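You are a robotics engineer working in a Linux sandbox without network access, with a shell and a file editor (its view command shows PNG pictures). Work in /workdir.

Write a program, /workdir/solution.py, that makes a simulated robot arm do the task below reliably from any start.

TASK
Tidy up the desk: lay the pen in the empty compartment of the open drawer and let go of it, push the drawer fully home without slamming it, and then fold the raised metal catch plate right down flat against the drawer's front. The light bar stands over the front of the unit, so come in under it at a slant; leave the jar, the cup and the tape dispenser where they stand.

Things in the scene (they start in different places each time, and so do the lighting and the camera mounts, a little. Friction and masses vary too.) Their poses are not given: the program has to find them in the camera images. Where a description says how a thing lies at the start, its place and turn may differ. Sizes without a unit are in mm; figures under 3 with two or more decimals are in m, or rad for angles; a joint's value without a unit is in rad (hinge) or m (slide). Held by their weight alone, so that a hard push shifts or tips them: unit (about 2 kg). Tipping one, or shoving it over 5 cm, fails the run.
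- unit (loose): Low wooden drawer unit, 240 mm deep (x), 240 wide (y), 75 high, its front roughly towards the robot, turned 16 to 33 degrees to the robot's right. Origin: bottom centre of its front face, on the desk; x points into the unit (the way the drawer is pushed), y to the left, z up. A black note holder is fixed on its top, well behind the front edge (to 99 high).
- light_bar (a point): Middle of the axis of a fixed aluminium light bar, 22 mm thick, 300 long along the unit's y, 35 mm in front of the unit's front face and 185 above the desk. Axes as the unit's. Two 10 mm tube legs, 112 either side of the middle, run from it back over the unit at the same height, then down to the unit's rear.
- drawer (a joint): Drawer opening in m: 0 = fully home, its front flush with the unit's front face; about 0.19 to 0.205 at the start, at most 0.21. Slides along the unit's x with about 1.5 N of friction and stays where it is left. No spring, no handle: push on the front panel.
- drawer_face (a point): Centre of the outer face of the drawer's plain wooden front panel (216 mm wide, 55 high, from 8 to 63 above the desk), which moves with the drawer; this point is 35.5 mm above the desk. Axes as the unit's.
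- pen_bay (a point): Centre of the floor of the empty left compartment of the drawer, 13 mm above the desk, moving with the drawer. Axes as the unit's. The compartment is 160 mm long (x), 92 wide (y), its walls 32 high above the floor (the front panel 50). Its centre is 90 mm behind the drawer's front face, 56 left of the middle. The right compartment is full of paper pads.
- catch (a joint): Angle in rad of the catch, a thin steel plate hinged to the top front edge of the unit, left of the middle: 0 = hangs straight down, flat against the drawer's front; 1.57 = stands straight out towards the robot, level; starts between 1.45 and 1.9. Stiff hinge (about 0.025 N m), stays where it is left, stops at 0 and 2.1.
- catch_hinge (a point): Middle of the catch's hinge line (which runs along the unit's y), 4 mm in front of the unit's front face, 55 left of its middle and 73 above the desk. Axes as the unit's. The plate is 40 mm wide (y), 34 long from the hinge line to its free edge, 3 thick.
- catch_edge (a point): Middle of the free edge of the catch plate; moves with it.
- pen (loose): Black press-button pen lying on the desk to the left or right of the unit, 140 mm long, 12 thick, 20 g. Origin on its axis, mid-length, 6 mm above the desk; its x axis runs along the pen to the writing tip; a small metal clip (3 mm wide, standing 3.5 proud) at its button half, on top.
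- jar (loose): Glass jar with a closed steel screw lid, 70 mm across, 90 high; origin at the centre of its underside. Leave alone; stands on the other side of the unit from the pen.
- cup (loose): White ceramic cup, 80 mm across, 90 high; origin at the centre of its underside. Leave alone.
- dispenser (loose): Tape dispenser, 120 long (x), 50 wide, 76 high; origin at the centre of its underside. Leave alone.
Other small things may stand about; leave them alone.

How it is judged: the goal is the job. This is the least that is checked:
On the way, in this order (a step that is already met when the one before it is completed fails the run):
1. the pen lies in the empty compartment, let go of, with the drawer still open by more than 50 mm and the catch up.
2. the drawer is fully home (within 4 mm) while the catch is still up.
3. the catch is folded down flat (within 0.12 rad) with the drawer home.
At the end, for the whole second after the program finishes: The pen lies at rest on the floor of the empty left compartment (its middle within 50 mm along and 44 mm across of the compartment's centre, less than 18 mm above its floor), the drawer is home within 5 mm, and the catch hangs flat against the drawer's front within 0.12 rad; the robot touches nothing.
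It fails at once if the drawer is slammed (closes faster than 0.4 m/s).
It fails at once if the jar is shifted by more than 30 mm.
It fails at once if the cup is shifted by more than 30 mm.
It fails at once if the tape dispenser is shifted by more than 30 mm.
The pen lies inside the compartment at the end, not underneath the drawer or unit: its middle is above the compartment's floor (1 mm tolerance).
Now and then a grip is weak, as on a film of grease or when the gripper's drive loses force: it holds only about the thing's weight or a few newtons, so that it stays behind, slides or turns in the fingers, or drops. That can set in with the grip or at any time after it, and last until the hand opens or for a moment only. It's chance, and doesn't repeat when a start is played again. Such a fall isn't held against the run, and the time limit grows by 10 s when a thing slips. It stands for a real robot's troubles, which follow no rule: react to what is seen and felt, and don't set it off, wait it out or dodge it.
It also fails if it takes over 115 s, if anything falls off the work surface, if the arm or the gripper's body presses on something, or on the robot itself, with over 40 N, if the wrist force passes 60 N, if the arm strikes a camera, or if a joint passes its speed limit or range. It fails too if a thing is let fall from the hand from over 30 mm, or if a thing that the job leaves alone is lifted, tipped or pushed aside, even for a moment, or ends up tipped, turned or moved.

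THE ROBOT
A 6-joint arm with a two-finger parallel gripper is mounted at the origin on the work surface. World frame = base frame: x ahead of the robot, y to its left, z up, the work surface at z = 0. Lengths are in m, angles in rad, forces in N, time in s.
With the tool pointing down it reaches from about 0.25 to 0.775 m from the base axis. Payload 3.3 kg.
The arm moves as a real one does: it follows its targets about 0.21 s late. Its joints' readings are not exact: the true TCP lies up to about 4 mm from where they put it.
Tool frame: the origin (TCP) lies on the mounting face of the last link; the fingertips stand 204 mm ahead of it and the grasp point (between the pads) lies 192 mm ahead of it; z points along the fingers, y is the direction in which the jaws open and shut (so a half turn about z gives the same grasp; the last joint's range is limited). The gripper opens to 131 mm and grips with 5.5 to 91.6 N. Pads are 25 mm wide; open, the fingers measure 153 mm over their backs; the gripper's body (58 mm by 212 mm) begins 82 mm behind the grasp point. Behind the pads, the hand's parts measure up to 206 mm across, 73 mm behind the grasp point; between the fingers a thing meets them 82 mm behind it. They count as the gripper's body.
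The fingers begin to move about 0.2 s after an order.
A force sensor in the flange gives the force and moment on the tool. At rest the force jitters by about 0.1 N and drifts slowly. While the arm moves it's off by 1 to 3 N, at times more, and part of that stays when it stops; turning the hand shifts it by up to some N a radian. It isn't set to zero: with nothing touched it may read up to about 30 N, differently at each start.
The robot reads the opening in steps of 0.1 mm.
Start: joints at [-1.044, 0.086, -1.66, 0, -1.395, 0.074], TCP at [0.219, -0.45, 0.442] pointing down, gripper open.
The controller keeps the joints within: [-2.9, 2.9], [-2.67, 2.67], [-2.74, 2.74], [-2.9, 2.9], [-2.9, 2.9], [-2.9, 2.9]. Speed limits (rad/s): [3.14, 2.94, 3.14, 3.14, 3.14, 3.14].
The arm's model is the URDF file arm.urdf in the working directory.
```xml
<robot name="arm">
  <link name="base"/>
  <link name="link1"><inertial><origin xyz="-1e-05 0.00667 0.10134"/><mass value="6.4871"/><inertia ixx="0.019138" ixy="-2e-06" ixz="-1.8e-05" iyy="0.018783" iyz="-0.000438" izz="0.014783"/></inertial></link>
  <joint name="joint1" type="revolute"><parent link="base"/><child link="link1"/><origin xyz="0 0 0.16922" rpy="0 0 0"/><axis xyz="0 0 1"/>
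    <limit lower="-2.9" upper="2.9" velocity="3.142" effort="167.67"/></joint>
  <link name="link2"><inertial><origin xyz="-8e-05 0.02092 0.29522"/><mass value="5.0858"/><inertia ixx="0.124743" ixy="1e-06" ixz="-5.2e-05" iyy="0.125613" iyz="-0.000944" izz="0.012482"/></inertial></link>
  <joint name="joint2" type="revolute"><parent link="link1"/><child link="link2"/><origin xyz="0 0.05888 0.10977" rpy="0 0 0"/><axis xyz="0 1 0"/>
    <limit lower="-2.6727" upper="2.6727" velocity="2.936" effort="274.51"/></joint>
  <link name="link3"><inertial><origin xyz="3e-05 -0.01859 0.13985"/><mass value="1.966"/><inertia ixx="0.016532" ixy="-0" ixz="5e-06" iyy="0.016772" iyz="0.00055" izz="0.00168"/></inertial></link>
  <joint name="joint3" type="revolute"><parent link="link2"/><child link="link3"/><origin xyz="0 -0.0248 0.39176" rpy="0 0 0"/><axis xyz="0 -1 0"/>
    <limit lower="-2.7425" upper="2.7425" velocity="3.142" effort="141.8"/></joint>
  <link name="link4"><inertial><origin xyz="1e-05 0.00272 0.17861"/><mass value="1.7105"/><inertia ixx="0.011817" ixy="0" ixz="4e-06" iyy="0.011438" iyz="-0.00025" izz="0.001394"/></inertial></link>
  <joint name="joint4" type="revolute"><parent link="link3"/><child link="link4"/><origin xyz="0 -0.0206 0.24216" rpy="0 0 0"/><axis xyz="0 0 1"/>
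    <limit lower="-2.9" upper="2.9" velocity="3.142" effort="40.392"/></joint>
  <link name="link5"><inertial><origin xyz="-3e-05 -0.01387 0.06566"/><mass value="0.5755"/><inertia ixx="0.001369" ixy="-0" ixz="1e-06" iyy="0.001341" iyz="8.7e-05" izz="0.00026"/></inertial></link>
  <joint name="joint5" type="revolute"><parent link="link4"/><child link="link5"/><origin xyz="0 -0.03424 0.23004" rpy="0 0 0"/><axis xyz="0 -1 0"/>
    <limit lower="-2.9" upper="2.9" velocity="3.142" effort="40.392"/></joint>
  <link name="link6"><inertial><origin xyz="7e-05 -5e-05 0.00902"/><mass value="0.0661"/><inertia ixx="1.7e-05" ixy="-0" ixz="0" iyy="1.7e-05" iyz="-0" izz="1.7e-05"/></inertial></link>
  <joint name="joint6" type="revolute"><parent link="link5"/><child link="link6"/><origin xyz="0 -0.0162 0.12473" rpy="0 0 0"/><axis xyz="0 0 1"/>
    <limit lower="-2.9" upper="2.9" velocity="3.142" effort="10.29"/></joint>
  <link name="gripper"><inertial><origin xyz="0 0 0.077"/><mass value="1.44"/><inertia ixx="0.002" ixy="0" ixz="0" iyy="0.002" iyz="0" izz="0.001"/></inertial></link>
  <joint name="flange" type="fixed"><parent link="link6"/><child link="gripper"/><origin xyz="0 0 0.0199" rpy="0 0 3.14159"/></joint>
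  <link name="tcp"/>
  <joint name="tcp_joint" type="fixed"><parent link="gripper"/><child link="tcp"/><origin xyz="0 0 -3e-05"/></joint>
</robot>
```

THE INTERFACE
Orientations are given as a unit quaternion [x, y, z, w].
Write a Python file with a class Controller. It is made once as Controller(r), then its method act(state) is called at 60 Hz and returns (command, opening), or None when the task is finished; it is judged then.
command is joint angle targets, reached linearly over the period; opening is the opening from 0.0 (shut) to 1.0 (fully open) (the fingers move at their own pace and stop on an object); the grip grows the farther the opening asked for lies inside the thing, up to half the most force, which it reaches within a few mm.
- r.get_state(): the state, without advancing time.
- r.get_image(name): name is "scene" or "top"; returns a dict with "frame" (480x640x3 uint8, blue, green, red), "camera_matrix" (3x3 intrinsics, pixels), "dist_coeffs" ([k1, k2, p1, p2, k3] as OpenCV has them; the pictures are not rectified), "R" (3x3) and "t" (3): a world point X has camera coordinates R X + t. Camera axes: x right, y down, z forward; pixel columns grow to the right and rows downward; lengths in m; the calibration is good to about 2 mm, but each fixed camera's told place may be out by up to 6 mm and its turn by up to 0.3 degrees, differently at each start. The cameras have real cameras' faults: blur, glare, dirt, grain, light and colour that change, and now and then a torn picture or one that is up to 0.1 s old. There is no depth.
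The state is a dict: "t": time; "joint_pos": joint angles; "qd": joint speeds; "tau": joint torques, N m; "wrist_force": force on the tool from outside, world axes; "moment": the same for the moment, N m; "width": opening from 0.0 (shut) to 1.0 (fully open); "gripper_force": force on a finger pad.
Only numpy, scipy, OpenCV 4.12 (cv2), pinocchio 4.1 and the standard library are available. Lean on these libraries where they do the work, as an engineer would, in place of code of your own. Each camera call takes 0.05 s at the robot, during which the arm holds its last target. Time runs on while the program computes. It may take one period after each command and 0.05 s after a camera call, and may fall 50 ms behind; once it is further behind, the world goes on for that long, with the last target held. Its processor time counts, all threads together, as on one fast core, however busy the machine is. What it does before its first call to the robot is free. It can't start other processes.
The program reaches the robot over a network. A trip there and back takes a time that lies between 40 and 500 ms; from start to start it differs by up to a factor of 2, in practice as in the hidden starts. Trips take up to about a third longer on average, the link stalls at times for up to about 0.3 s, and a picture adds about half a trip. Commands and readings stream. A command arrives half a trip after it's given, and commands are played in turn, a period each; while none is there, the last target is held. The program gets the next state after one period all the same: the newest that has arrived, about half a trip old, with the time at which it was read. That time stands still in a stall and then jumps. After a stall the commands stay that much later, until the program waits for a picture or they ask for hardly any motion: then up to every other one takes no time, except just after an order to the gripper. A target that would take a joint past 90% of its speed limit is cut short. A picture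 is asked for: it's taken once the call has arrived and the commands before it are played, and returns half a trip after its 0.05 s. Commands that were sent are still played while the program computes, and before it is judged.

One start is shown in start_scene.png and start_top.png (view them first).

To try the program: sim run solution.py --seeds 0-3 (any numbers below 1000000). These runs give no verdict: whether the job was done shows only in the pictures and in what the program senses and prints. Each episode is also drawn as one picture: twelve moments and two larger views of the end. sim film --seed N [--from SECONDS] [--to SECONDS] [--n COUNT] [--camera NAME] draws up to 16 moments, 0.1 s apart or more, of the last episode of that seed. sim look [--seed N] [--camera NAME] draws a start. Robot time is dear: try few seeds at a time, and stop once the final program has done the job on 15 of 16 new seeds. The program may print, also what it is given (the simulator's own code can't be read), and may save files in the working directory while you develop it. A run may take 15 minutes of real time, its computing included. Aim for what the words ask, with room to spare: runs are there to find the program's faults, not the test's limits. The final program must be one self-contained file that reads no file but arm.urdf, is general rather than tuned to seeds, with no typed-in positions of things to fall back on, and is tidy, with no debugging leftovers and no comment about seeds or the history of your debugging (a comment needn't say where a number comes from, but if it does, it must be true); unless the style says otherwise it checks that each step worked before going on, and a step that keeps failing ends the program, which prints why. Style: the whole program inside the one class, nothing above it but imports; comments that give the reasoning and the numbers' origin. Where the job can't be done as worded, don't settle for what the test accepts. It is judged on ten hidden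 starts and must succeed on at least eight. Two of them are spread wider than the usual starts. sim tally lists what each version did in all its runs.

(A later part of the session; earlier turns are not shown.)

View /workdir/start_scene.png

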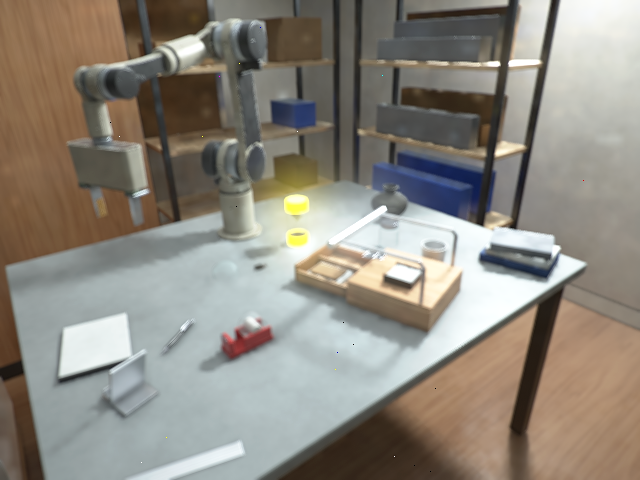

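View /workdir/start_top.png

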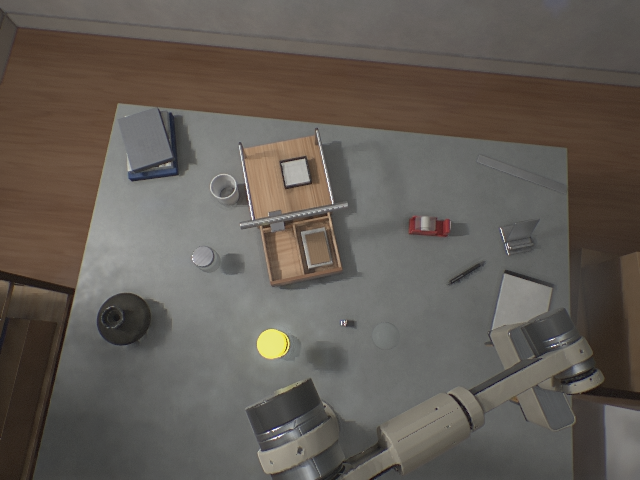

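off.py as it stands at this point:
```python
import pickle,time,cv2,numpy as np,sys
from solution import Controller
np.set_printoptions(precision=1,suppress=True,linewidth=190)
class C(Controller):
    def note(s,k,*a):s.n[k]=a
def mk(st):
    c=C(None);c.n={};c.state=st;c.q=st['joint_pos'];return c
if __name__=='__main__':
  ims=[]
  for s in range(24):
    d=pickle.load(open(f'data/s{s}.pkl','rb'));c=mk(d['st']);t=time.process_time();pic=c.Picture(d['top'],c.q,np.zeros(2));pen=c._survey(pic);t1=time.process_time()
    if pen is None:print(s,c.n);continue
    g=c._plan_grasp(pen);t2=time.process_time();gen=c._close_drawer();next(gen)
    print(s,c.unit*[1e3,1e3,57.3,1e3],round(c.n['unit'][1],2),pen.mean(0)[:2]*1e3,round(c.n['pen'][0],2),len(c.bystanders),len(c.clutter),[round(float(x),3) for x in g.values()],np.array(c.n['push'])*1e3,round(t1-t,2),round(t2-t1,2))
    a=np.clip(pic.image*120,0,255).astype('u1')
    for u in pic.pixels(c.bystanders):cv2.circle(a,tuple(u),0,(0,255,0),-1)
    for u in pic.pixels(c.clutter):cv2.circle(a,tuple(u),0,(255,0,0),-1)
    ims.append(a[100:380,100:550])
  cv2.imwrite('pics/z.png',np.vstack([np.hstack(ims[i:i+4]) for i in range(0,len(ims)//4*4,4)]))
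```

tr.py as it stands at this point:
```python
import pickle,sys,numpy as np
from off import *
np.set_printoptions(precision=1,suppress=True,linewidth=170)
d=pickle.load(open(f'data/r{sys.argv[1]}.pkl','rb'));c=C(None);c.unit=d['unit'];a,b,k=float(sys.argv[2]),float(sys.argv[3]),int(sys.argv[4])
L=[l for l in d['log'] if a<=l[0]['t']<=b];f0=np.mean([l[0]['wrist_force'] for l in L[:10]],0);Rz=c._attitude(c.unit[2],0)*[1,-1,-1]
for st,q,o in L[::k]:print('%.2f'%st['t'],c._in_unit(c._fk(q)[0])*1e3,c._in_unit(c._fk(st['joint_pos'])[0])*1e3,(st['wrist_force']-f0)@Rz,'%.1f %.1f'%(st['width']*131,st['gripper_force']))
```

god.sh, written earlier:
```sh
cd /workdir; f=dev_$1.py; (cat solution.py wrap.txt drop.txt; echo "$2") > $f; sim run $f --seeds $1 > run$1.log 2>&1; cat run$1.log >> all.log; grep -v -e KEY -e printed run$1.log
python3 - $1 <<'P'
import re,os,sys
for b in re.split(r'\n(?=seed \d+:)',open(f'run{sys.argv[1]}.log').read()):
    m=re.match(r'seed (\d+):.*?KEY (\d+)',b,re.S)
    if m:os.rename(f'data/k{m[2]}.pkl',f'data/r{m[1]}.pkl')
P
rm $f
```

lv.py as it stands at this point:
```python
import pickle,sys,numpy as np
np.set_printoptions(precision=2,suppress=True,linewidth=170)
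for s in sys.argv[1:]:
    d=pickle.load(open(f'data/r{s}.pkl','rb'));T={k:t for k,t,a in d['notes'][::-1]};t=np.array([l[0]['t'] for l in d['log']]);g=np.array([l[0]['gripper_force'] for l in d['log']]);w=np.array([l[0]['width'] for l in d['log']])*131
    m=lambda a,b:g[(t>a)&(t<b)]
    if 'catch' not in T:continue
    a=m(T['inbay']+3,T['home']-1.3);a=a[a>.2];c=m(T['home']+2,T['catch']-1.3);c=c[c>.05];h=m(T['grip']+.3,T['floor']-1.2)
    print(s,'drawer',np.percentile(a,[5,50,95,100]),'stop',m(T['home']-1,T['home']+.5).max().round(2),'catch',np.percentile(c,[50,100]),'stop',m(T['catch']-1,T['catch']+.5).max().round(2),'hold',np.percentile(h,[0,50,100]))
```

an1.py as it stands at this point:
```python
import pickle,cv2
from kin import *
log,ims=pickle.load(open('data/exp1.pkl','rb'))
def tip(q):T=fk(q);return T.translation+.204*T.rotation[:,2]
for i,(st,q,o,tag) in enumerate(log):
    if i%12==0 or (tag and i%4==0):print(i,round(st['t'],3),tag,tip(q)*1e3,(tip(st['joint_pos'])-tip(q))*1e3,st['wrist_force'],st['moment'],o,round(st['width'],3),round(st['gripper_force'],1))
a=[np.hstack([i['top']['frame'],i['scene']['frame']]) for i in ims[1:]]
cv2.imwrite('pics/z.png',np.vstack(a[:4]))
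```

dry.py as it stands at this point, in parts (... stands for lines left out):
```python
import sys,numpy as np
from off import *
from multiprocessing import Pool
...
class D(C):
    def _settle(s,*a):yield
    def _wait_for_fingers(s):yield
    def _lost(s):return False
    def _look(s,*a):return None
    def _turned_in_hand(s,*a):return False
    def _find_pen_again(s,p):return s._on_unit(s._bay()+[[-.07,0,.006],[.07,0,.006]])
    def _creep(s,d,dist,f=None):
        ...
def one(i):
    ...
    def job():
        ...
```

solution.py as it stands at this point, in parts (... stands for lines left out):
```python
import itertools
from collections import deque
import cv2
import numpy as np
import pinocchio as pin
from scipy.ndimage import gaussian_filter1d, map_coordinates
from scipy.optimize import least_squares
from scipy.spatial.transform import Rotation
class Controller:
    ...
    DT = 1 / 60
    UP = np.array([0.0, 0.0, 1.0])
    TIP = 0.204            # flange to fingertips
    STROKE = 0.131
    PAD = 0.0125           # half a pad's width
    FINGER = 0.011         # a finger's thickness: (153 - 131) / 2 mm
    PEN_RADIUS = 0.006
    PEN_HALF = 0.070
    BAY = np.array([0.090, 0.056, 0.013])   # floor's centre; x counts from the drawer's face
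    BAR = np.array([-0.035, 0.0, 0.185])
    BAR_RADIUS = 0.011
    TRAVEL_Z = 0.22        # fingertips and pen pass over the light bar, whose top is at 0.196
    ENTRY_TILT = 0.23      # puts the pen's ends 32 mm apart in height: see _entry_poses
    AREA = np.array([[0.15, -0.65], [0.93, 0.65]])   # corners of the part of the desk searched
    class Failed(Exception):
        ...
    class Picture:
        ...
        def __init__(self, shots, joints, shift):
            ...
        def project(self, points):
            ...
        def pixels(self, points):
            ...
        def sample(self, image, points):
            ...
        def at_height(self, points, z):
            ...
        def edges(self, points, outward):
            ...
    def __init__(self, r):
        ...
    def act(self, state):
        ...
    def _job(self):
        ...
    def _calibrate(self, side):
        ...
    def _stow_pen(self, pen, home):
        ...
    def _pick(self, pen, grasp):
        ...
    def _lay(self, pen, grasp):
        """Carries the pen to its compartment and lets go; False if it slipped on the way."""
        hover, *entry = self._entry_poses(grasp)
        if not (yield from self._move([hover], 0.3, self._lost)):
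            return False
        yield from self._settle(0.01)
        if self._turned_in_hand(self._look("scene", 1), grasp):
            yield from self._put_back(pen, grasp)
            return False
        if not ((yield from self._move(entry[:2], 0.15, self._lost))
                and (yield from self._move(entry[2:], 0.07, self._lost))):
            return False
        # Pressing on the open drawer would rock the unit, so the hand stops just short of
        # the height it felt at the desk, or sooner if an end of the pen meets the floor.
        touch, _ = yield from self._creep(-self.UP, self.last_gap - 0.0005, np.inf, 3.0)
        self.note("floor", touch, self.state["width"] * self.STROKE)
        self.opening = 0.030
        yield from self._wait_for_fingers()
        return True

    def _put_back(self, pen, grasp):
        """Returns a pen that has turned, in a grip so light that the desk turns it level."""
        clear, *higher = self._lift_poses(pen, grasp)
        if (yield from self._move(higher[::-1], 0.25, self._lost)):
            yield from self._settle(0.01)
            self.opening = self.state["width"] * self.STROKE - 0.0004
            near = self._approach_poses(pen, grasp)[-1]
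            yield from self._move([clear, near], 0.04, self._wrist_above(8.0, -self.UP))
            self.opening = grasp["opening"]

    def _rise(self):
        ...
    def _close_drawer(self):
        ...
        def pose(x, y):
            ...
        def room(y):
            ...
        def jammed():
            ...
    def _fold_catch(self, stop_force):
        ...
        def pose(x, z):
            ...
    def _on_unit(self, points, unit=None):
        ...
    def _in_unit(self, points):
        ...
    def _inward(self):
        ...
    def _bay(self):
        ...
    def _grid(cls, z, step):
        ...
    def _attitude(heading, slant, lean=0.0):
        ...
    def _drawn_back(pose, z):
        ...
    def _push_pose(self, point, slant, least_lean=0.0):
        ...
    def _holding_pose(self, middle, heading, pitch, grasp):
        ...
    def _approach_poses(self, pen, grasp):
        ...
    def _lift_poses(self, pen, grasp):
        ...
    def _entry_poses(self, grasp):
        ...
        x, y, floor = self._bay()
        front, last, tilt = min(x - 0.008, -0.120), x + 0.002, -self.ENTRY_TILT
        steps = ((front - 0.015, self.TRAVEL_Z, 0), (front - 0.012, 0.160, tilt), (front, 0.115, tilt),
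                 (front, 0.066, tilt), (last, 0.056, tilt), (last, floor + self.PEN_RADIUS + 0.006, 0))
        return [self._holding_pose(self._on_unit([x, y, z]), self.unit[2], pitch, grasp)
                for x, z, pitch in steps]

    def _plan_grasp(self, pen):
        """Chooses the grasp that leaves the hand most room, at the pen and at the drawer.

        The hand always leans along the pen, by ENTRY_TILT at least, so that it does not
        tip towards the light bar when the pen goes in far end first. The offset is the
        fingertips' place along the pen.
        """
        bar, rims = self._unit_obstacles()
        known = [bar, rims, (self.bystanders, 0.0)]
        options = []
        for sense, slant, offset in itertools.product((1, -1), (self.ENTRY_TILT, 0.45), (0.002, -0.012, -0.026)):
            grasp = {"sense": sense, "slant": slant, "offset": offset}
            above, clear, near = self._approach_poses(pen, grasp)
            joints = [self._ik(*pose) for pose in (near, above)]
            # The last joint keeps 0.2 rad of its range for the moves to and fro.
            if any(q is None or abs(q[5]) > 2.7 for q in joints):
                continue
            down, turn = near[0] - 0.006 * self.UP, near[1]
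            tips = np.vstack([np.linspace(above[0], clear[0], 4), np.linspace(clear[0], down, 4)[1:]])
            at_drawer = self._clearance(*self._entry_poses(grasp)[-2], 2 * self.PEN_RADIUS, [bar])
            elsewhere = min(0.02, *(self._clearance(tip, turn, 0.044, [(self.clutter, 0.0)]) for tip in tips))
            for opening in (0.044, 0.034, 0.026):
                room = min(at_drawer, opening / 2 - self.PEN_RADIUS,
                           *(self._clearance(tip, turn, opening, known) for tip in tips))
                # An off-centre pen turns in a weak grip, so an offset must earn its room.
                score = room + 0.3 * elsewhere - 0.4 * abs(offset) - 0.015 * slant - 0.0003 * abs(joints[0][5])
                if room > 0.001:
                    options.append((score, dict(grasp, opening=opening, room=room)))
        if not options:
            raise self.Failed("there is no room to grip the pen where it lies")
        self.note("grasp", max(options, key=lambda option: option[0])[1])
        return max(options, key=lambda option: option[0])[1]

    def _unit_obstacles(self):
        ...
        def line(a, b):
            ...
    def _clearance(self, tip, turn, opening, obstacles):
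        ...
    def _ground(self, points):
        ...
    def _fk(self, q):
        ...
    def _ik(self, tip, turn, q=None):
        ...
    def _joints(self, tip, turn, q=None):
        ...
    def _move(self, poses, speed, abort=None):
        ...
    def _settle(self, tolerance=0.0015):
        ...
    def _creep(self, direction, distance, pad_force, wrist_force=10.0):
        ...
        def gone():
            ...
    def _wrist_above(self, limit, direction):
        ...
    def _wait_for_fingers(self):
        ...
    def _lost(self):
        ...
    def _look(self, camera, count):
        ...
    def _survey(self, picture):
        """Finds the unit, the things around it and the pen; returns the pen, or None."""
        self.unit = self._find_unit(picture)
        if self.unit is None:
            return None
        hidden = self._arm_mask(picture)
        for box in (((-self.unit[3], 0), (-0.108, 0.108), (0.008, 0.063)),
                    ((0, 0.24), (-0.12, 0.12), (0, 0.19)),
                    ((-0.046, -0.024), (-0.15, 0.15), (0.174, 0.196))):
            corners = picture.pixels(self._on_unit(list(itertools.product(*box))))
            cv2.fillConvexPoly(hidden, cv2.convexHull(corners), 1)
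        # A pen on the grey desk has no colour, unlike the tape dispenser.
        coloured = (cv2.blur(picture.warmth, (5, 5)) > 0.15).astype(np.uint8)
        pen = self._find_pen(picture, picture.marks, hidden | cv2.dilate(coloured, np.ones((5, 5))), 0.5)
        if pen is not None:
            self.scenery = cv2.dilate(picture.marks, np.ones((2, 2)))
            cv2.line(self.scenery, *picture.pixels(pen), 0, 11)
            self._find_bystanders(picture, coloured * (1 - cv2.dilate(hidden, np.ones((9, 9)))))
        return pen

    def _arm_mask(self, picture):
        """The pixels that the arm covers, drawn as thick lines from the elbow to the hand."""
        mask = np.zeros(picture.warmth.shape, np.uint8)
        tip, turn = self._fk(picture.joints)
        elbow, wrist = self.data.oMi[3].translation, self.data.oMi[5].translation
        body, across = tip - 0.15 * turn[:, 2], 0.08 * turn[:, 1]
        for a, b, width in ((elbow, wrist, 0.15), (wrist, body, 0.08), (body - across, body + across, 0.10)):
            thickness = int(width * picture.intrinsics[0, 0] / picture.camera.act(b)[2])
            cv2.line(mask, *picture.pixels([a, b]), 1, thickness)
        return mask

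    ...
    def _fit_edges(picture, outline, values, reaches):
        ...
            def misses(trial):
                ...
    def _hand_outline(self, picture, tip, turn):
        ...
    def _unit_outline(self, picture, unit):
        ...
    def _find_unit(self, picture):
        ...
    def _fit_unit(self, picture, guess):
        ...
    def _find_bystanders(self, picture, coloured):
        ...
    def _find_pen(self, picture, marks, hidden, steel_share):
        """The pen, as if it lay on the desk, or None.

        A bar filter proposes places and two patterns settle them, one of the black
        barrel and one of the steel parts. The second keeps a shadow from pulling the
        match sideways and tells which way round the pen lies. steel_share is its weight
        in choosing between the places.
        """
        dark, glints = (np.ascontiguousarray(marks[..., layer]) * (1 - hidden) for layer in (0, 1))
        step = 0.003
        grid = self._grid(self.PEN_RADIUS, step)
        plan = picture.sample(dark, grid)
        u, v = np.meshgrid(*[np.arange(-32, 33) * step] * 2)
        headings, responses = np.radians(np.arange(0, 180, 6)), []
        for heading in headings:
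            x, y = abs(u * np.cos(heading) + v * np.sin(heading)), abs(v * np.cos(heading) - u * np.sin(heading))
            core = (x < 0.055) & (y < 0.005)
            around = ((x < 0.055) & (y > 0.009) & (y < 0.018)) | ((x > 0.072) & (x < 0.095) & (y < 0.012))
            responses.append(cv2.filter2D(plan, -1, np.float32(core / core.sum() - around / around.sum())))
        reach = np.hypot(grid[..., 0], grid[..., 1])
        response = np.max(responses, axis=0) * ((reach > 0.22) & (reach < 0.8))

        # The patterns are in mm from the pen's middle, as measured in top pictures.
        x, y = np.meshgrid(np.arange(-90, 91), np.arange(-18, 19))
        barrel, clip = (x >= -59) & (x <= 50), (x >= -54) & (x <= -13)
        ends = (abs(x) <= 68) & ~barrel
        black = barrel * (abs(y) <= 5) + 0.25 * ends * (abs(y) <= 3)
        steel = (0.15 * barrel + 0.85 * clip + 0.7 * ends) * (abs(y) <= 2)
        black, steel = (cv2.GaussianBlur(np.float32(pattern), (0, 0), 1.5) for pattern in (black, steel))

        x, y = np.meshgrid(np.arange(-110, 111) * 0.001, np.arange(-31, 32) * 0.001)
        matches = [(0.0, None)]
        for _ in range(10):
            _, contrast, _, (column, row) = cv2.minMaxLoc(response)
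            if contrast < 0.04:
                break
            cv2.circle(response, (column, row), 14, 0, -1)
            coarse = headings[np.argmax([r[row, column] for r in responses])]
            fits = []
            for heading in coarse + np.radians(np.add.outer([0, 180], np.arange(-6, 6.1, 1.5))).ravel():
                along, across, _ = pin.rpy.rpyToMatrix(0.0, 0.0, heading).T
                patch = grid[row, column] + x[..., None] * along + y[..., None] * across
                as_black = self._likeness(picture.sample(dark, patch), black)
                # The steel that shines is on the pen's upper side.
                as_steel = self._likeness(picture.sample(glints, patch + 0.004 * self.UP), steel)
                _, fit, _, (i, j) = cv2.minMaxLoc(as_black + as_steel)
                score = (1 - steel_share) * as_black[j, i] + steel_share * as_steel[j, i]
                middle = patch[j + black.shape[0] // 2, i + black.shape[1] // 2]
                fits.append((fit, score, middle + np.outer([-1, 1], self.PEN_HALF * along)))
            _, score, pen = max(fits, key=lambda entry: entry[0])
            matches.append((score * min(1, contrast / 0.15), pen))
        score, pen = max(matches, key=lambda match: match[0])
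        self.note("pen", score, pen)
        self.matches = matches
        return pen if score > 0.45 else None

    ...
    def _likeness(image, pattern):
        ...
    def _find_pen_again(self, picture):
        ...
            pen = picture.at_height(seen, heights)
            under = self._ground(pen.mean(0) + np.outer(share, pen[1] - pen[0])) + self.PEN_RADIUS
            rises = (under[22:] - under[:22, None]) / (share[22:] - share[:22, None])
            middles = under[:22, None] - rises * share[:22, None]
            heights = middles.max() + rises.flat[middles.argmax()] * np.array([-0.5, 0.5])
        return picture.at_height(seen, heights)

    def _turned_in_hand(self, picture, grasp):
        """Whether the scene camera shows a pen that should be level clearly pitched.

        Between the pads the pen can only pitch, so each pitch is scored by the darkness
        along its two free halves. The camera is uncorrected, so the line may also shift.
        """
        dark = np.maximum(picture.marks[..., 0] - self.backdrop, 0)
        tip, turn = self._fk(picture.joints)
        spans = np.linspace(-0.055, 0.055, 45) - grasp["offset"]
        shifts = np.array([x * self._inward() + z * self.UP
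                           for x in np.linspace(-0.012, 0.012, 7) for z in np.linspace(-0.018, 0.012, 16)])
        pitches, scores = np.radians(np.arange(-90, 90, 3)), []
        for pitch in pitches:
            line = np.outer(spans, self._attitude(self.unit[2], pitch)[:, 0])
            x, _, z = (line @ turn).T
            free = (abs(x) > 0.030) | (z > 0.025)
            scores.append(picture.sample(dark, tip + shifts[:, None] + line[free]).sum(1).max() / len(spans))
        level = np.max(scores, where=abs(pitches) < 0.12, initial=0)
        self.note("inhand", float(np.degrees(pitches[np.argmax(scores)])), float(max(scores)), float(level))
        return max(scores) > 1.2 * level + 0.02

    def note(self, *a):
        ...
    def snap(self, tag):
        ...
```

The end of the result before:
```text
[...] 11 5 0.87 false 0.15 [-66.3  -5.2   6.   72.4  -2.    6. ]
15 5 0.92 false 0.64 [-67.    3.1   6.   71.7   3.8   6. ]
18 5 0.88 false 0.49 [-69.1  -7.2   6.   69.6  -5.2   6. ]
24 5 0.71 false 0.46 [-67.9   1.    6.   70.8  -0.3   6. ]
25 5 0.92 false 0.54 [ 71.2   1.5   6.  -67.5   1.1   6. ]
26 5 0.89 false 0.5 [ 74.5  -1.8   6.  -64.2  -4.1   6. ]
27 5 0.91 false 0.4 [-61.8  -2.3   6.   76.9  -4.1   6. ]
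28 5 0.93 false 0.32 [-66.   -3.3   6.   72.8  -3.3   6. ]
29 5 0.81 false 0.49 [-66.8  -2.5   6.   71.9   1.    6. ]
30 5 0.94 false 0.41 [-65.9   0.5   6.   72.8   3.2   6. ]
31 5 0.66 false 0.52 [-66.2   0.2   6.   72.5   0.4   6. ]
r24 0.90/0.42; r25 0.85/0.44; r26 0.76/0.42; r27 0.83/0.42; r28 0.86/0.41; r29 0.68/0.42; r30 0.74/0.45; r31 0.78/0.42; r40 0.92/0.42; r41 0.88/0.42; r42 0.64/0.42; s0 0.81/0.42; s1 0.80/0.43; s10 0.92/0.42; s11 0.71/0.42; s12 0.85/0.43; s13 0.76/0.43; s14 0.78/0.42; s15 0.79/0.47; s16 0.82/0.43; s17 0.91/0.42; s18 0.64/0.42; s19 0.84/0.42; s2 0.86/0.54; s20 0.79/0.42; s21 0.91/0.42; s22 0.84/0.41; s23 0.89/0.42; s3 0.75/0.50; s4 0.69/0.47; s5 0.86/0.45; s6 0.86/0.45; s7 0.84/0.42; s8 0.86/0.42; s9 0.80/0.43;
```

```bash
cd /workdir; cat > fp.py <<'E'
import pickle,sys
from off import *
ims=[]
for s in sys.argv[1:]:
    d=pickle.load(open(f'data/r{s}.pkl','rb'));tops=[x for x in d['shots'] if x['name']=='top' and x['tag']=='']
    c=mk(tops[0]['st']);p0=c.Picture([x['d'] for x in tops[:3]],tops[0]['q'],d['shift']);c._survey(p0)
    p=c.Picture([x['d'] for x in tops[5:7]],tops[5]['q'],d['shift']);pen=c._find_pen_again(p)
    a=np.clip(p.image*120,0,255).astype('u1');a[c._arm_mask(p)>0,0]=200
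    for sc,e in c.matches[1:]:
        if sc>.4:u=p.pixels(e);cv2.line(a,*u,(0,0,255),1);cv2.putText(a,'%.2f'%sc,u[0],0,.45,(0,255,255),1)
    ims.append(a)
cv2.imwrite('pics/z.png',np.vstack([np.hstack(ims[i:i+3]) for i in range(0,len(ims),3)]))
E
python3 fp.py 15 42 25 31 26 18
```

View /workdir/pics/z.png

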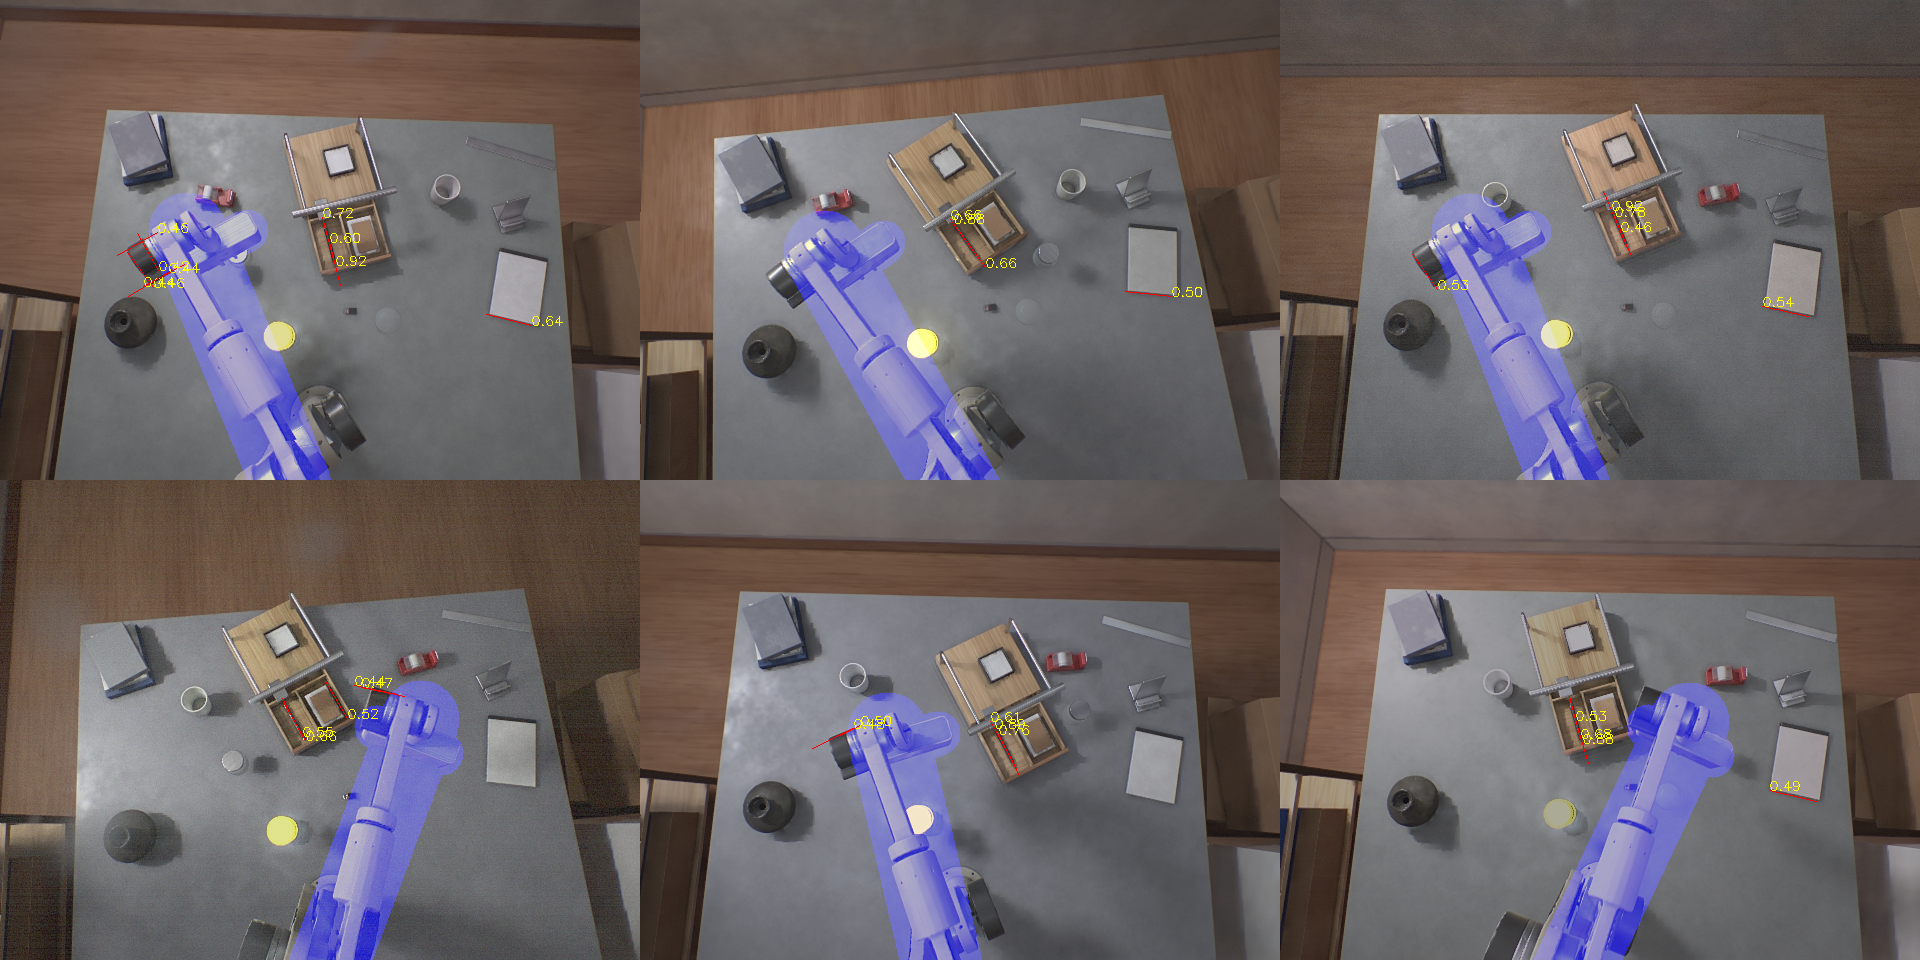

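```bash
cd /workdir; python3 - <<'E'
s=open('solution.py').read()
def rep(a,b):
    global s
    assert s.count(a)==1,a
    s=s.replace(a,b)
rep('''        elbow, wrist = self.data.oMi[3].translation, self.data.oMi[5].translation
''','''        elbow, wrist = self.data.oMi[3].translation, self.data.oMi[5].translation
        motor = self.data.oMi[5].act(np.array([0, 0.06, 0]))
''')
rep('''        for a, b, width in ((elbow, wrist, 0.15), (wrist, body, 0.08), (body - across, body + across, 0.10)):''','''        for a, b, width in ((elbow, wrist, 0.15), (wrist, motor, 0.13), (wrist, body, 0.08),
                            (body - across, body + across, 0.10)):''')
rep('''            self.scenery = cv2.dilate(picture.marks, np.ones((2, 2)))
''','''            # Where the arm hides the desk, faint marks are taken for scenery too.
            self.scenery = cv2.dilate(picture.marks, np.ones((2, 2)))
            self.scenery[self._arm_mask(picture) > 0] = 0.2
''')
rep("return pen if score > 0.45 else None","return pen if score > 0.52 else None")
open('solution.py','w').write(s)
E
python3 bv.py 40 41 42 4 7 11 15 18 24 25 26 27 28 29 30 31 | cut -c1-22 | tr '\n' ';'; echo
bash god.sh 43 "MODE='turn';TOFF=-0.026;NT=40;OPEN=11.92;COND=lambda p:True" &
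bash god.sh 44 "MODE='';NT=25;OPEN=18;COND=lambda p:abs(p[1]-.056)<.0015" &
bash god.sh 6 "MODE='';NT=25;OPEN=18;COND=lambda p:p[1]>-.07" &
bash god.sh 0 "MODE='';NT=25;OPEN=18;COND=lambda p:p[1]<.12" & wait
```

```text
40 5 0.9 false 0.12 [-;40 7 0.78 false 0 [-68;41 5 0.84 false 0 [ 69;42 5 0.88 false 0 [ 71;4 5 0.77 false 0.07 [-;7 5 0.77 false 0.1 [ 7;11 5 0.87 false 0 [-66;15 5 0.92 false 0.2 [-;18 5 0.88 false 0.1 [-;24 5 0.71 false 0 [-67;25 5 0.92 false 0.2 [ ;26 5 0.89 false 0.08 [;27 5 0.91 false 0 [-61;28 5 0.93 false 0.32 [;29 5 0.81 false 0 [-66;30 5 0.94 false 0.23 [;31 5 0.66 false 0.52 [;
seed 44: ran (46.07 s, 2.31 s of it while the program computed)
  peaks (forces smoothed over 0.04 s; joint_speed as a share of its limit): {'wrist_N': 13.58, 'joint_speed': 0.51}
      0.0 unit [ 645.4 -114.3  567.5  191.8] 0.8571
      0.0 pen 0.8939486 [562.6 304.6   6.  477.4 193.5   6. ]
      5.1 calib [-0.2 -1. ] 0.875
      5.1 unit [ 642.4 -114.5  566.4  191.5] 0.8571
      5.1 pen 0.8904952 [559.  303.8   6.  473.8 192.7   6. ]
      5.1 grasp {'sense': -1.0, 'slant': 0.23, 'offset': 0.002, 'opening': 0.044, 'room': 0.016}
     14.8 desk 0.0077
     15.4 grip 0.0111 46.0952
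    INDUCED 18.4833 [-132.3   57.   216.9]
     19.0 inhand 51.0 0.0086 0.0022
    The pen slipped or was missed at 19.4 s; looking for it
     22.2 unit [ 642.3 -114.5  567.1  191.3] 0.8571
     22.2 pen 0.78190464 [ 599.4 -100.     6.   474.6 -163.5    6. ]
     22.2 inbay [ 70.6 -18.1   6.  -67.4  -4.9   6. ]
     22.2 push 0.0 0.03
     34.6 home -0.0011 0.001
     42.9 catch 0.0069
    Done at 43.8 s: pen stowed, drawer home, catch flat
seed 44 drawn, picture: /workdir/pics/film_53_44.png
1 run
seed 0: ran (44.43 s, 2.28 s of it while the program computed)
  peaks (forces smoothed over 0.04 s; joint_speed as a share of its limit): {'wrist_N': 11.44, 'joint_speed': 0.51}
      0.0 unit [621.2 -23.5 278.9 201.9] 0.9921
      0.0 pen 0.81274295 [447.6 388.6   6.  582.8 352.3   6. ]
      5.0 calib [-1.7 -2.1] 0.9531
      5.0 unit [614.6 -28.1 281.2 202.2] 0.9841
      5.0 pen 0.80922174 [440.9 383.8   6.  576.1 347.6   6. ]
      5.0 grasp {'sense': 1.0, 'slant': 0.23, 'offset': 0.002, 'opening': 0.044, 'room': 0.016}
     13.1 desk 0.0075
     13.8 grip 0.0111 45.8536
    INDUCED 16.5333 [-110.6  118.6  217.4]
     17.5 inhand -87.0 0.0162 0.0129
    The pen slipped or was missed at 17.9 s; looking for it
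     20.5 unit [614.6 -28.  280.1 202.4] 0.9921
     20.5 pen 0.76226544 [557.7  17.8   6.  428.3 -35.8   6. ]
     20.5 inbay [ 67.3   4.4   6.  -70.5 -11.2   6. ]
     20.5 push 0.0 0.03
     33.3 home 0.0021 0.0008
     41.4 catch 0.007
    Done at 42.3 s: pen stowed, drawer home, catch flat
seed 0 drawn, picture: /workdir/pics/film_52_0.png
1 run
seed 6: ran (49.33 s, 2.67 s of it while the program computed)
  peaks (forces smoothed over 0.04 s; joint_speed as a share of its limit): {'wrist_N': 16.0, 'joint_speed': 0.51}
      0.0 unit [635.9  78.8 396.6 204.9] 1.0
      0.0 pen 0.87539953 [ 423.7 -196.2    6.   434.7 -335.8    6. ]
      5.1 calib [ 0.4 -0.1] 0.8594
      5.1 unit [635.7  79.6 395.2 204.8] 1.0
      5.1 pen 0.874859 [ 423.6 -194.2    6.   434.6 -333.8    6. ]
      5.1 grasp {'sense': 1.0, 'slant': 0.23, 'offset': 0.002, 'opening': 0.044, 'room': 0.016}
     15.4 desk 0.0074
     16.1 grip 0.0111 46.025
    INDUCED 18.4417 [-216.3  -67.8  218.2]
     19.8 inhand 51.0 0.0124 0.0043
    The pen slipped or was missed at 20.1 s; looking for it
     23.0 unit [635.4  80.6 401.2 205. ] 1.0
     23.0 pen 0.77880746 [435.1 100.9   6.  574.7  90.    6. ]
     23.0 inbay [-63.3  40.7   6.   59.7 -23.3   6. ]
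     23.0 push 0.0 0.03
     36.6 home 0.0011 0.0009
     45.9 catch 0.0079
    Done at 46.9 s: pen stowed, drawer home, catch flat
seed 6 drawn, picture: /workdir/pics/film_50_6.png
1 run
seed 43: ran (80.65 s, 3.34 s of it while the program computed)
  peaks (forces smoothed over 0.04 s; joint_speed as a share of its limit): {'wrist_N': 58.99, 'joint_speed': 0.51}
      0.0 unit [661.7 -90.8 527.  198.2] 0.8175
      0.0 pen 0.8299016 [ 397.7 -247.4    6.   412.3 -386.6    6. ]
      5.3 calib [-0.5  0.4] 0.9844
      5.3 unit [662.8 -92.1 527.5 198.2] 0.7857
      5.3 pen 0.83080566 [ 399.1 -248.3    6.   413.7 -387.5    6. ]
      5.3 grasp {'sense': 1.0, 'slant': 0.23, 'offset': 0.002, 'opening': 0.044, 'room': 0.016}
     15.8 desk 0.0074
     16.5 grip 0.0111 46.4752
    INDUCED 18.025 [-317.1  -25.8  220. ]
     20.3 inhand -84.0 0.1032 0.0016
    The pen slipped or was missed at 24.7 s; looking for it
     28.3 unit [662.5 -91.9 531.4 198.3] 0.8016
     28.3 pen 0.8880173 [ 427.7 -149.4    6.   402.2 -287.     6. ]
     28.3 inbay [-123.3   13.5   -7.  -215.   -92.3   -7. ]
     28.3 grasp {'sense': 1.0, 'slant': 0.23, 'offset': 0.002, 'opening': 0.044, 'room': 0.016}
     38.0 desk 0.0073
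     38.7 grip 0.0111 46.8013
     42.9 inhand 0.0 0.0953 0.0953
     50.4 floor None 0.0111
     54.1 unit [662.5 -91.9 532.2 198.3] 0.8095
     54.1 pen 0.84525216 [ 487.8 -131.3    6.   607.2  -58.2    6. ]
     54.1 inbay [-63.5   0.8   6.   75.1   3.3   6. ]
     54.1 push 0.0 0.03
     68.2 home 0.0001 0.0011
     77.1 catch 0.0072
    Done at 78.1 s: pen stowed, drawer home, catch flat
seed 43 drawn, picture: /workdir/pics/film_51_43.png
1 run
```

```bash
cd /workdir; sim film --seed 43 --from 22.5 --to 26 --n 6; python3 bv.py 6 44 0 43; python3 tr.py 43 23 25.6 10
```

View /workdir/pics/z.png

```text
picture: /workdir/pics/part_1_43.png
6 5 0.78 false 0.24 [-63.4  40.7   6.   59.7 -23.3   6. ]
44 5 0.78 false 0 [ 70.7 -18.1   6.  -67.4  -4.8   6. ]
0 5 0.76 false 0 [ 67.3   4.4   6.  -70.5 -11.2   6. ]
43 5 0.89 false 0.16 [-123.3   13.5   -7.  -215.   -92.3   -7. ]
43 7 0.85 false 0.17 [-63.5   0.8   6.   75.1   3.3   6. ]
23.00 [-318.3  -24.7  130. ] [-309.5  -24.8  193.7] [0.3 0.5 0.7] 10.9 45.8
23.17 [-318.3  -24.7  130. ] [-311.9  -25.5  160.6] [-0.1  0.1 -1.2] 10.9 45.8
23.33 [-318.3  -24.7  130. ] [-314.1  -24.7  139.1] [ 0.3  0.8 -0.2] 10.9 45.8
23.50 [-318.3  -24.7  130. ] [-316.2  -25.   133.1] [ 1.2  0.  -1.1] 10.9 45.8
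23.67 [-318.5  -25.2  127.6] [-317.4  -25.1  131.5] [-0.4  0.6 -1. ] 10.9 45.8
23.82 [-319.1  -26.5  121.6] [-317.9  -24.9  130.6] [-0.5  0.1 -1.4] 10.9 45.8
24.00 [-319.7  -27.9  115.1] [-318.2  -24.8  130.1] [ 0.2  0.3 -1.2] 11.1 35.3
24.16 [-320.4  -29.3  108.6] [-318.3  -25.3  128.3] [ 0.4  0.3 -0.6] 11.2 28.9
24.32 [-321.   -30.7  102.1] [-318.9  -26.2  123.2] [ 0.4  0.6 -1. ] 11.2 28.9
24.50 [-321.6  -32.    95.6] [-319.7  -27.4  116.9] [-0.7 -0.3 -0.7] 11.2 28.9
24.67 [-322.3  -33.4   89.1] [-320.2  -28.8  110.8] [-0.1  0.4 -0.1] 11.2 28.9
24.82 [-322.5  -33.8   87.2] [-320.2  -32.4  107.4] [ 1.   4.4 33.6] 11.2 29.3
25.01 [-322.5  -33.8   87.2] [-319.1  -37.8  104.8] [ 0.1  2.2 49. ] 11.3 31.6
25.16 [-322.5  -33.8   87.2] [-318.3  -41.9  101.8] [ 0.5 -0.5 57.9] 11.3 33.8
25.33 [-322.5  -33.8   87.2] [-319.9  -39.7   94.8] [ 1.3  1.6 -3. ] 17.7 0.0
25.50 [-322.5  -33.8   87.2] [-323.7  -33.6   86.6] [0.2 0.4 0.1] 42.4 0.0
```

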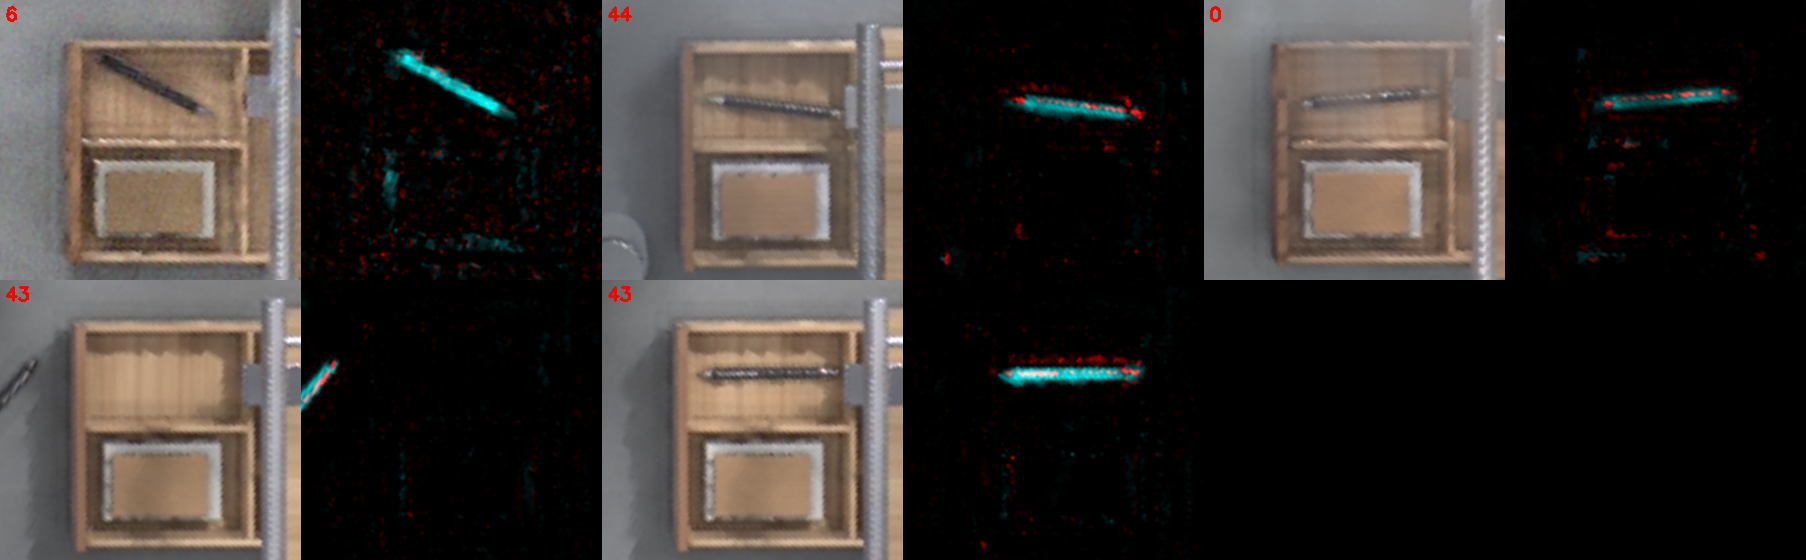

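```bash
cd /workdir; python3 - <<'E'
s=open('solution.py').read()
def rep(a,b):
    global s
    assert s.count(a)==1,a
    s=s.replace(a,b)
rep('''        if self._turned_in_hand(self._look("scene", 1), grasp):
            yield from self._put_back(pen, grasp)
''','''        pitch = self._pitch_in_hand(self._look("scene", 1), grasp)
        if pitch and not self._lost():
            yield from self._put_back(pen, grasp, pitch)
''')
a=s.index("    def _put_back");b=s.index("    def _rise")
s=s[:a]+'''    def _put_back(self, pen, grasp, pitch):
        """Returns a pen that has turned, in a grip so light that the desk turns it level.

        Once the low end is down the hand draws away from it, as a pen that hangs
        straight would otherwise be driven up into the hand.
        """
        if not (yield from self._move(self._lift_poses(pen, grasp)[:0:-1], 0.25, self._lost)):
            return
        yield from self._settle(0.01)
        self.opening = 2 * self.PEN_RADIUS - 0.0004      # about 7 N, at a measured 20 N per mm
        tip, turn = self._approach_poses(pen, grasp)[-1]
        hang = (self.PEN_HALF + abs(grasp["offset"])) * np.sin(abs(pitch))
        draw = np.clip(hang * np.tan(pitch / 2), -0.04, 0.04) * np.cross(self.UP, turn[:, 1])
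        steps = (hang - 0.012) * self.UP, draw + (0.85 * hang - 0.012) * self.UP, draw
        path = [(tip + [*step[:2], max(step[2], 0)], turn) for step in steps]
        yield from self._move(path, 0.04, self._wrist_above(25.0, -self.UP))
        self.opening = grasp["opening"]

'''+s[b:]
rep('''    def _turned_in_hand(self, picture, grasp):
        """Whether the scene camera shows a pen that should be level clearly pitched.
''','''    def _pitch_in_hand(self, picture, grasp):
        """The pitch of the held pen in the scene camera; 0 unless it is clearly not level.
''')
rep("        return max(scores) > 1.2 * level + 0.02","        return pitches[np.argmax(scores)] if max(scores) > 1.2 * level + 0.02 else 0.0")
open('solution.py','w').write(s)
t=open('drop.txt').read()
t=t.replace("    def _plan_grasp","""    def _entry_poses(s,g):
        P=super()._entry_poses(g)
        if MODE=='shift' and getattr(s,'carry',0) and not hasattr(s,'n_'):
            d=s._on_unit(SH)-s._on_unit([0,0,0]);P=[(p+d+[0,0,max(0,.085-p[2])],R) for p,R in P]
        return P
    def _plan_grasp""")
open('drop.txt','w').write(t)
E
sed -i 's/_turned_in_hand(s,\*a):return False/_pitch_in_hand(s,*a):return 0/' dry.py
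bash god.sh 43 "MODE='turn';TOFF=-0.026;NT=40;OPEN=11.92;COND=lambda p:True" >o1 &
bash god.sh 45 "MODE='shift';SH=[-.035,0,0];NT=25;OPEN=18;COND=lambda p:p[2]<.1" >o2 &
bash god.sh 46 "MODE='shift';SH=[0,-.105,0];NT=25;OPEN=18;COND=lambda p:p[2]<.1" >o3 & wait; cat o1 o2 o3; python3 bv.py 43 45 46
```

View /workdir/pics/z.png

```text
seed 43: ran (83.83 s, 3.53 s of it while the program computed)
  peaks (forces smoothed over 0.04 s; joint_speed as a share of its limit): {'wrist_N': 16.93, 'joint_speed': 0.51}
      0.0 unit [661.7 -90.8 527.  198.2] 0.8175
      0.0 pen 0.8299016 [ 397.7 -247.4    6.   412.3 -386.6    6. ]
      5.3 calib [-0.5  0.4] 0.9844
      5.3 unit [662.8 -92.2 526.9 198.2] 0.7937
      5.3 pen 0.83042765 [ 399.1 -248.3    6.   413.7 -387.5    6. ]
      5.3 grasp {'sense': 1.0, 'slant': 0.23, 'offset': 0.002, 'opening': 0.044, 'room': 0.016}
     16.0 desk 0.0074
     16.8 grip 0.0111 46.5967
    INDUCED 18.2833 [-317.1  -25.9  220. ]
     20.6 inhand -81.0 0.1043 0.0018
    The pen slipped or was missed at 27.9 s; looking for it
     31.8 unit [662.6 -91.9 530.7 198.3] 0.7937
     31.8 pen 0.9292415 [ 393.8 -188.5    6.   408.4 -327.7    6. ]
     31.8 inbay [-172.4   -3.2   -7.  -230.2 -130.7   -7. ]
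     31.8 grasp {'sense': 1.0, 'slant': 0.23, 'offset': 0.002, 'opening': 0.044, 'room': 0.016}
     41.2 desk 0.0074
     42.1 grip 0.0111 46.7718
     46.0 inhand 0.0 0.0905 0.0905
     53.5 floor None 0.0111
     57.2 unit [662.6 -92.1 530.5 198.2] 0.8016
     57.2 pen 0.87442446 [ 488.4 -132.2    6.   607.7  -59.     6. ]
     57.2 inbay [-63.6  -0.3   6.   75.    2.4   6. ]
     57.2 push 0.0 0.03
     71.3 home 0.0001 0.0011
     80.3 catch 0.0071
    Done at 81.3 s: pen stowed, drawer home, catch flat
seed 43 drawn, picture: /workdir/pics/film_54_43.png
1 run
seed 45: ran (54.62 s, 2.73 s of it while the program computed)
  peaks (forces smoothed over 0.04 s; joint_speed as a share of its limit): {'wrist_N': 14.27, 'joint_speed': 0.51}
      0.0 unit [663.2 -68.5 524.7 196.8] 0.8492
      0.0 pen 0.8786322 [410.8 449.7   6.  396.2 310.5   6. ]
      5.5 calib [ 0.6 -1.6] 0.9375
      5.5 unit [658.3 -66.6 524.9 197. ] 0.8492
      5.5 pen 0.8787194 [406.  451.6   6.  391.4 312.4   6. ]
      5.5 grasp {'sense': -1.0, 'slant': 0.23, 'offset': 0.002, 'opening': 0.044, 'room': 0.016}
     15.4 desk 0.0076
     16.1 grip 0.0111 45.9938
     20.0 inhand 0.0 0.1888 0.1888
    INDUCED 21.95 [-153.7   56.    99.8]
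     26.6 floor None 0.0005
     29.9 unit [658.4 -66.6 524.7 197.2] 0.8492
     29.9 pen 0.8349096 [600.6 -34.1   6.  475.8 -97.7   6. ]
     29.9 inbay [ 70.7   3.1   6.  -67.8  10.5   6. ]
     29.9 push 0.0 0.03
     42.9 home 0.0002 0.0007
     51.4 catch 0.0072
    Done at 52.3 s: pen stowed, drawer home, catch flat
seed 45 drawn, picture: /workdir/pics/film_56_45.png
1 run
seed 46: ran (69.74 s, 2.94 s of it while the program computed)
  peaks (forces smoothed over 0.04 s; joint_speed as a share of its limit): {'wrist_N': 15.18, 'joint_speed': 0.51}
      0.0 unit [ 663.6 -117.8  461.4  202.6] 0.8175
      0.0 pen 0.88291514 [ 363.  -319.5    6.   413.2 -188.8    6. ]
      4.1 calib [-0.6 -0.5] 0.75
      4.1 unit [ 662.2 -119.4  462.7  202.6] 0.8175
      4.1 pen 0.88377094 [ 361.4 -321.8    6.   411.6 -191.1    6. ]
      4.1 grasp {'sense': -1.0, 'slant': 0.23, 'offset': 0.002, 'opening': 0.044, 'room': 0.016}
     13.5 desk 0.0073
     14.1 grip 0.0111 46.1424
     18.1 inhand 3.0 0.2313 0.2313
    INDUCED 20.025 [-119.3  -49.    99.8]
     24.1 floor None 0.0005
     27.4 unit [ 662.2 -119.5  462.3  203. ] 0.8413
     27.4 pen 0.8448431 [ 648.6 -191.8    6.   525.5 -258.6    6. ]
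     27.4 inbay [  61.6 -105.7   28.   -74.8 -110.5   28. ]
     27.4 grasp {'sense': -1.0, 'slant': 0.23, 'offset': 0.002, 'opening': 0.044, 'room': 0.014}
     33.6 desk 0.0018
     34.2 grip 0.0109 51.3954
     36.6 inhand 3.0 0.2351 0.2351
     43.0 floor None 0.0111
     46.5 unit [ 662.8 -121.   476.1  204.1] 0.8413
     46.5 pen 0.8016809 [ 603.9  -88.3    6.   480.9 -155.1    6. ]
     46.5 inbay [ 74.2   2.4   6.  -64.5  -0.6   6. ]
     46.5 push 0.0 0.0252
     59.1 home 0.0017 0.0006
     66.9 catch 0.0067
    Done at 67.7 s: pen stowed, drawer home, catch flat
seed 46 drawn, picture: /workdir/pics/film_55_46.png
1 run
43 5 0.93 false 0.19 [-172.4   -3.2   -7.  -230.2 -130.7   -7. ]
43 7 0.87 false 0.17 [-63.6  -0.3   6.   75.    2.4   6. ]
45 5 0.84 false 0.03 [ 70.7   3.1   6.  -67.8  10.5   6. ]
46 5 0.85 false 0 [  61.6 -105.7   28.   -74.8 -110.5   28. ]
46 7 0.8 false 0.05 [ 74.2   2.4   6.  -64.5  -0.6   6. ]
```

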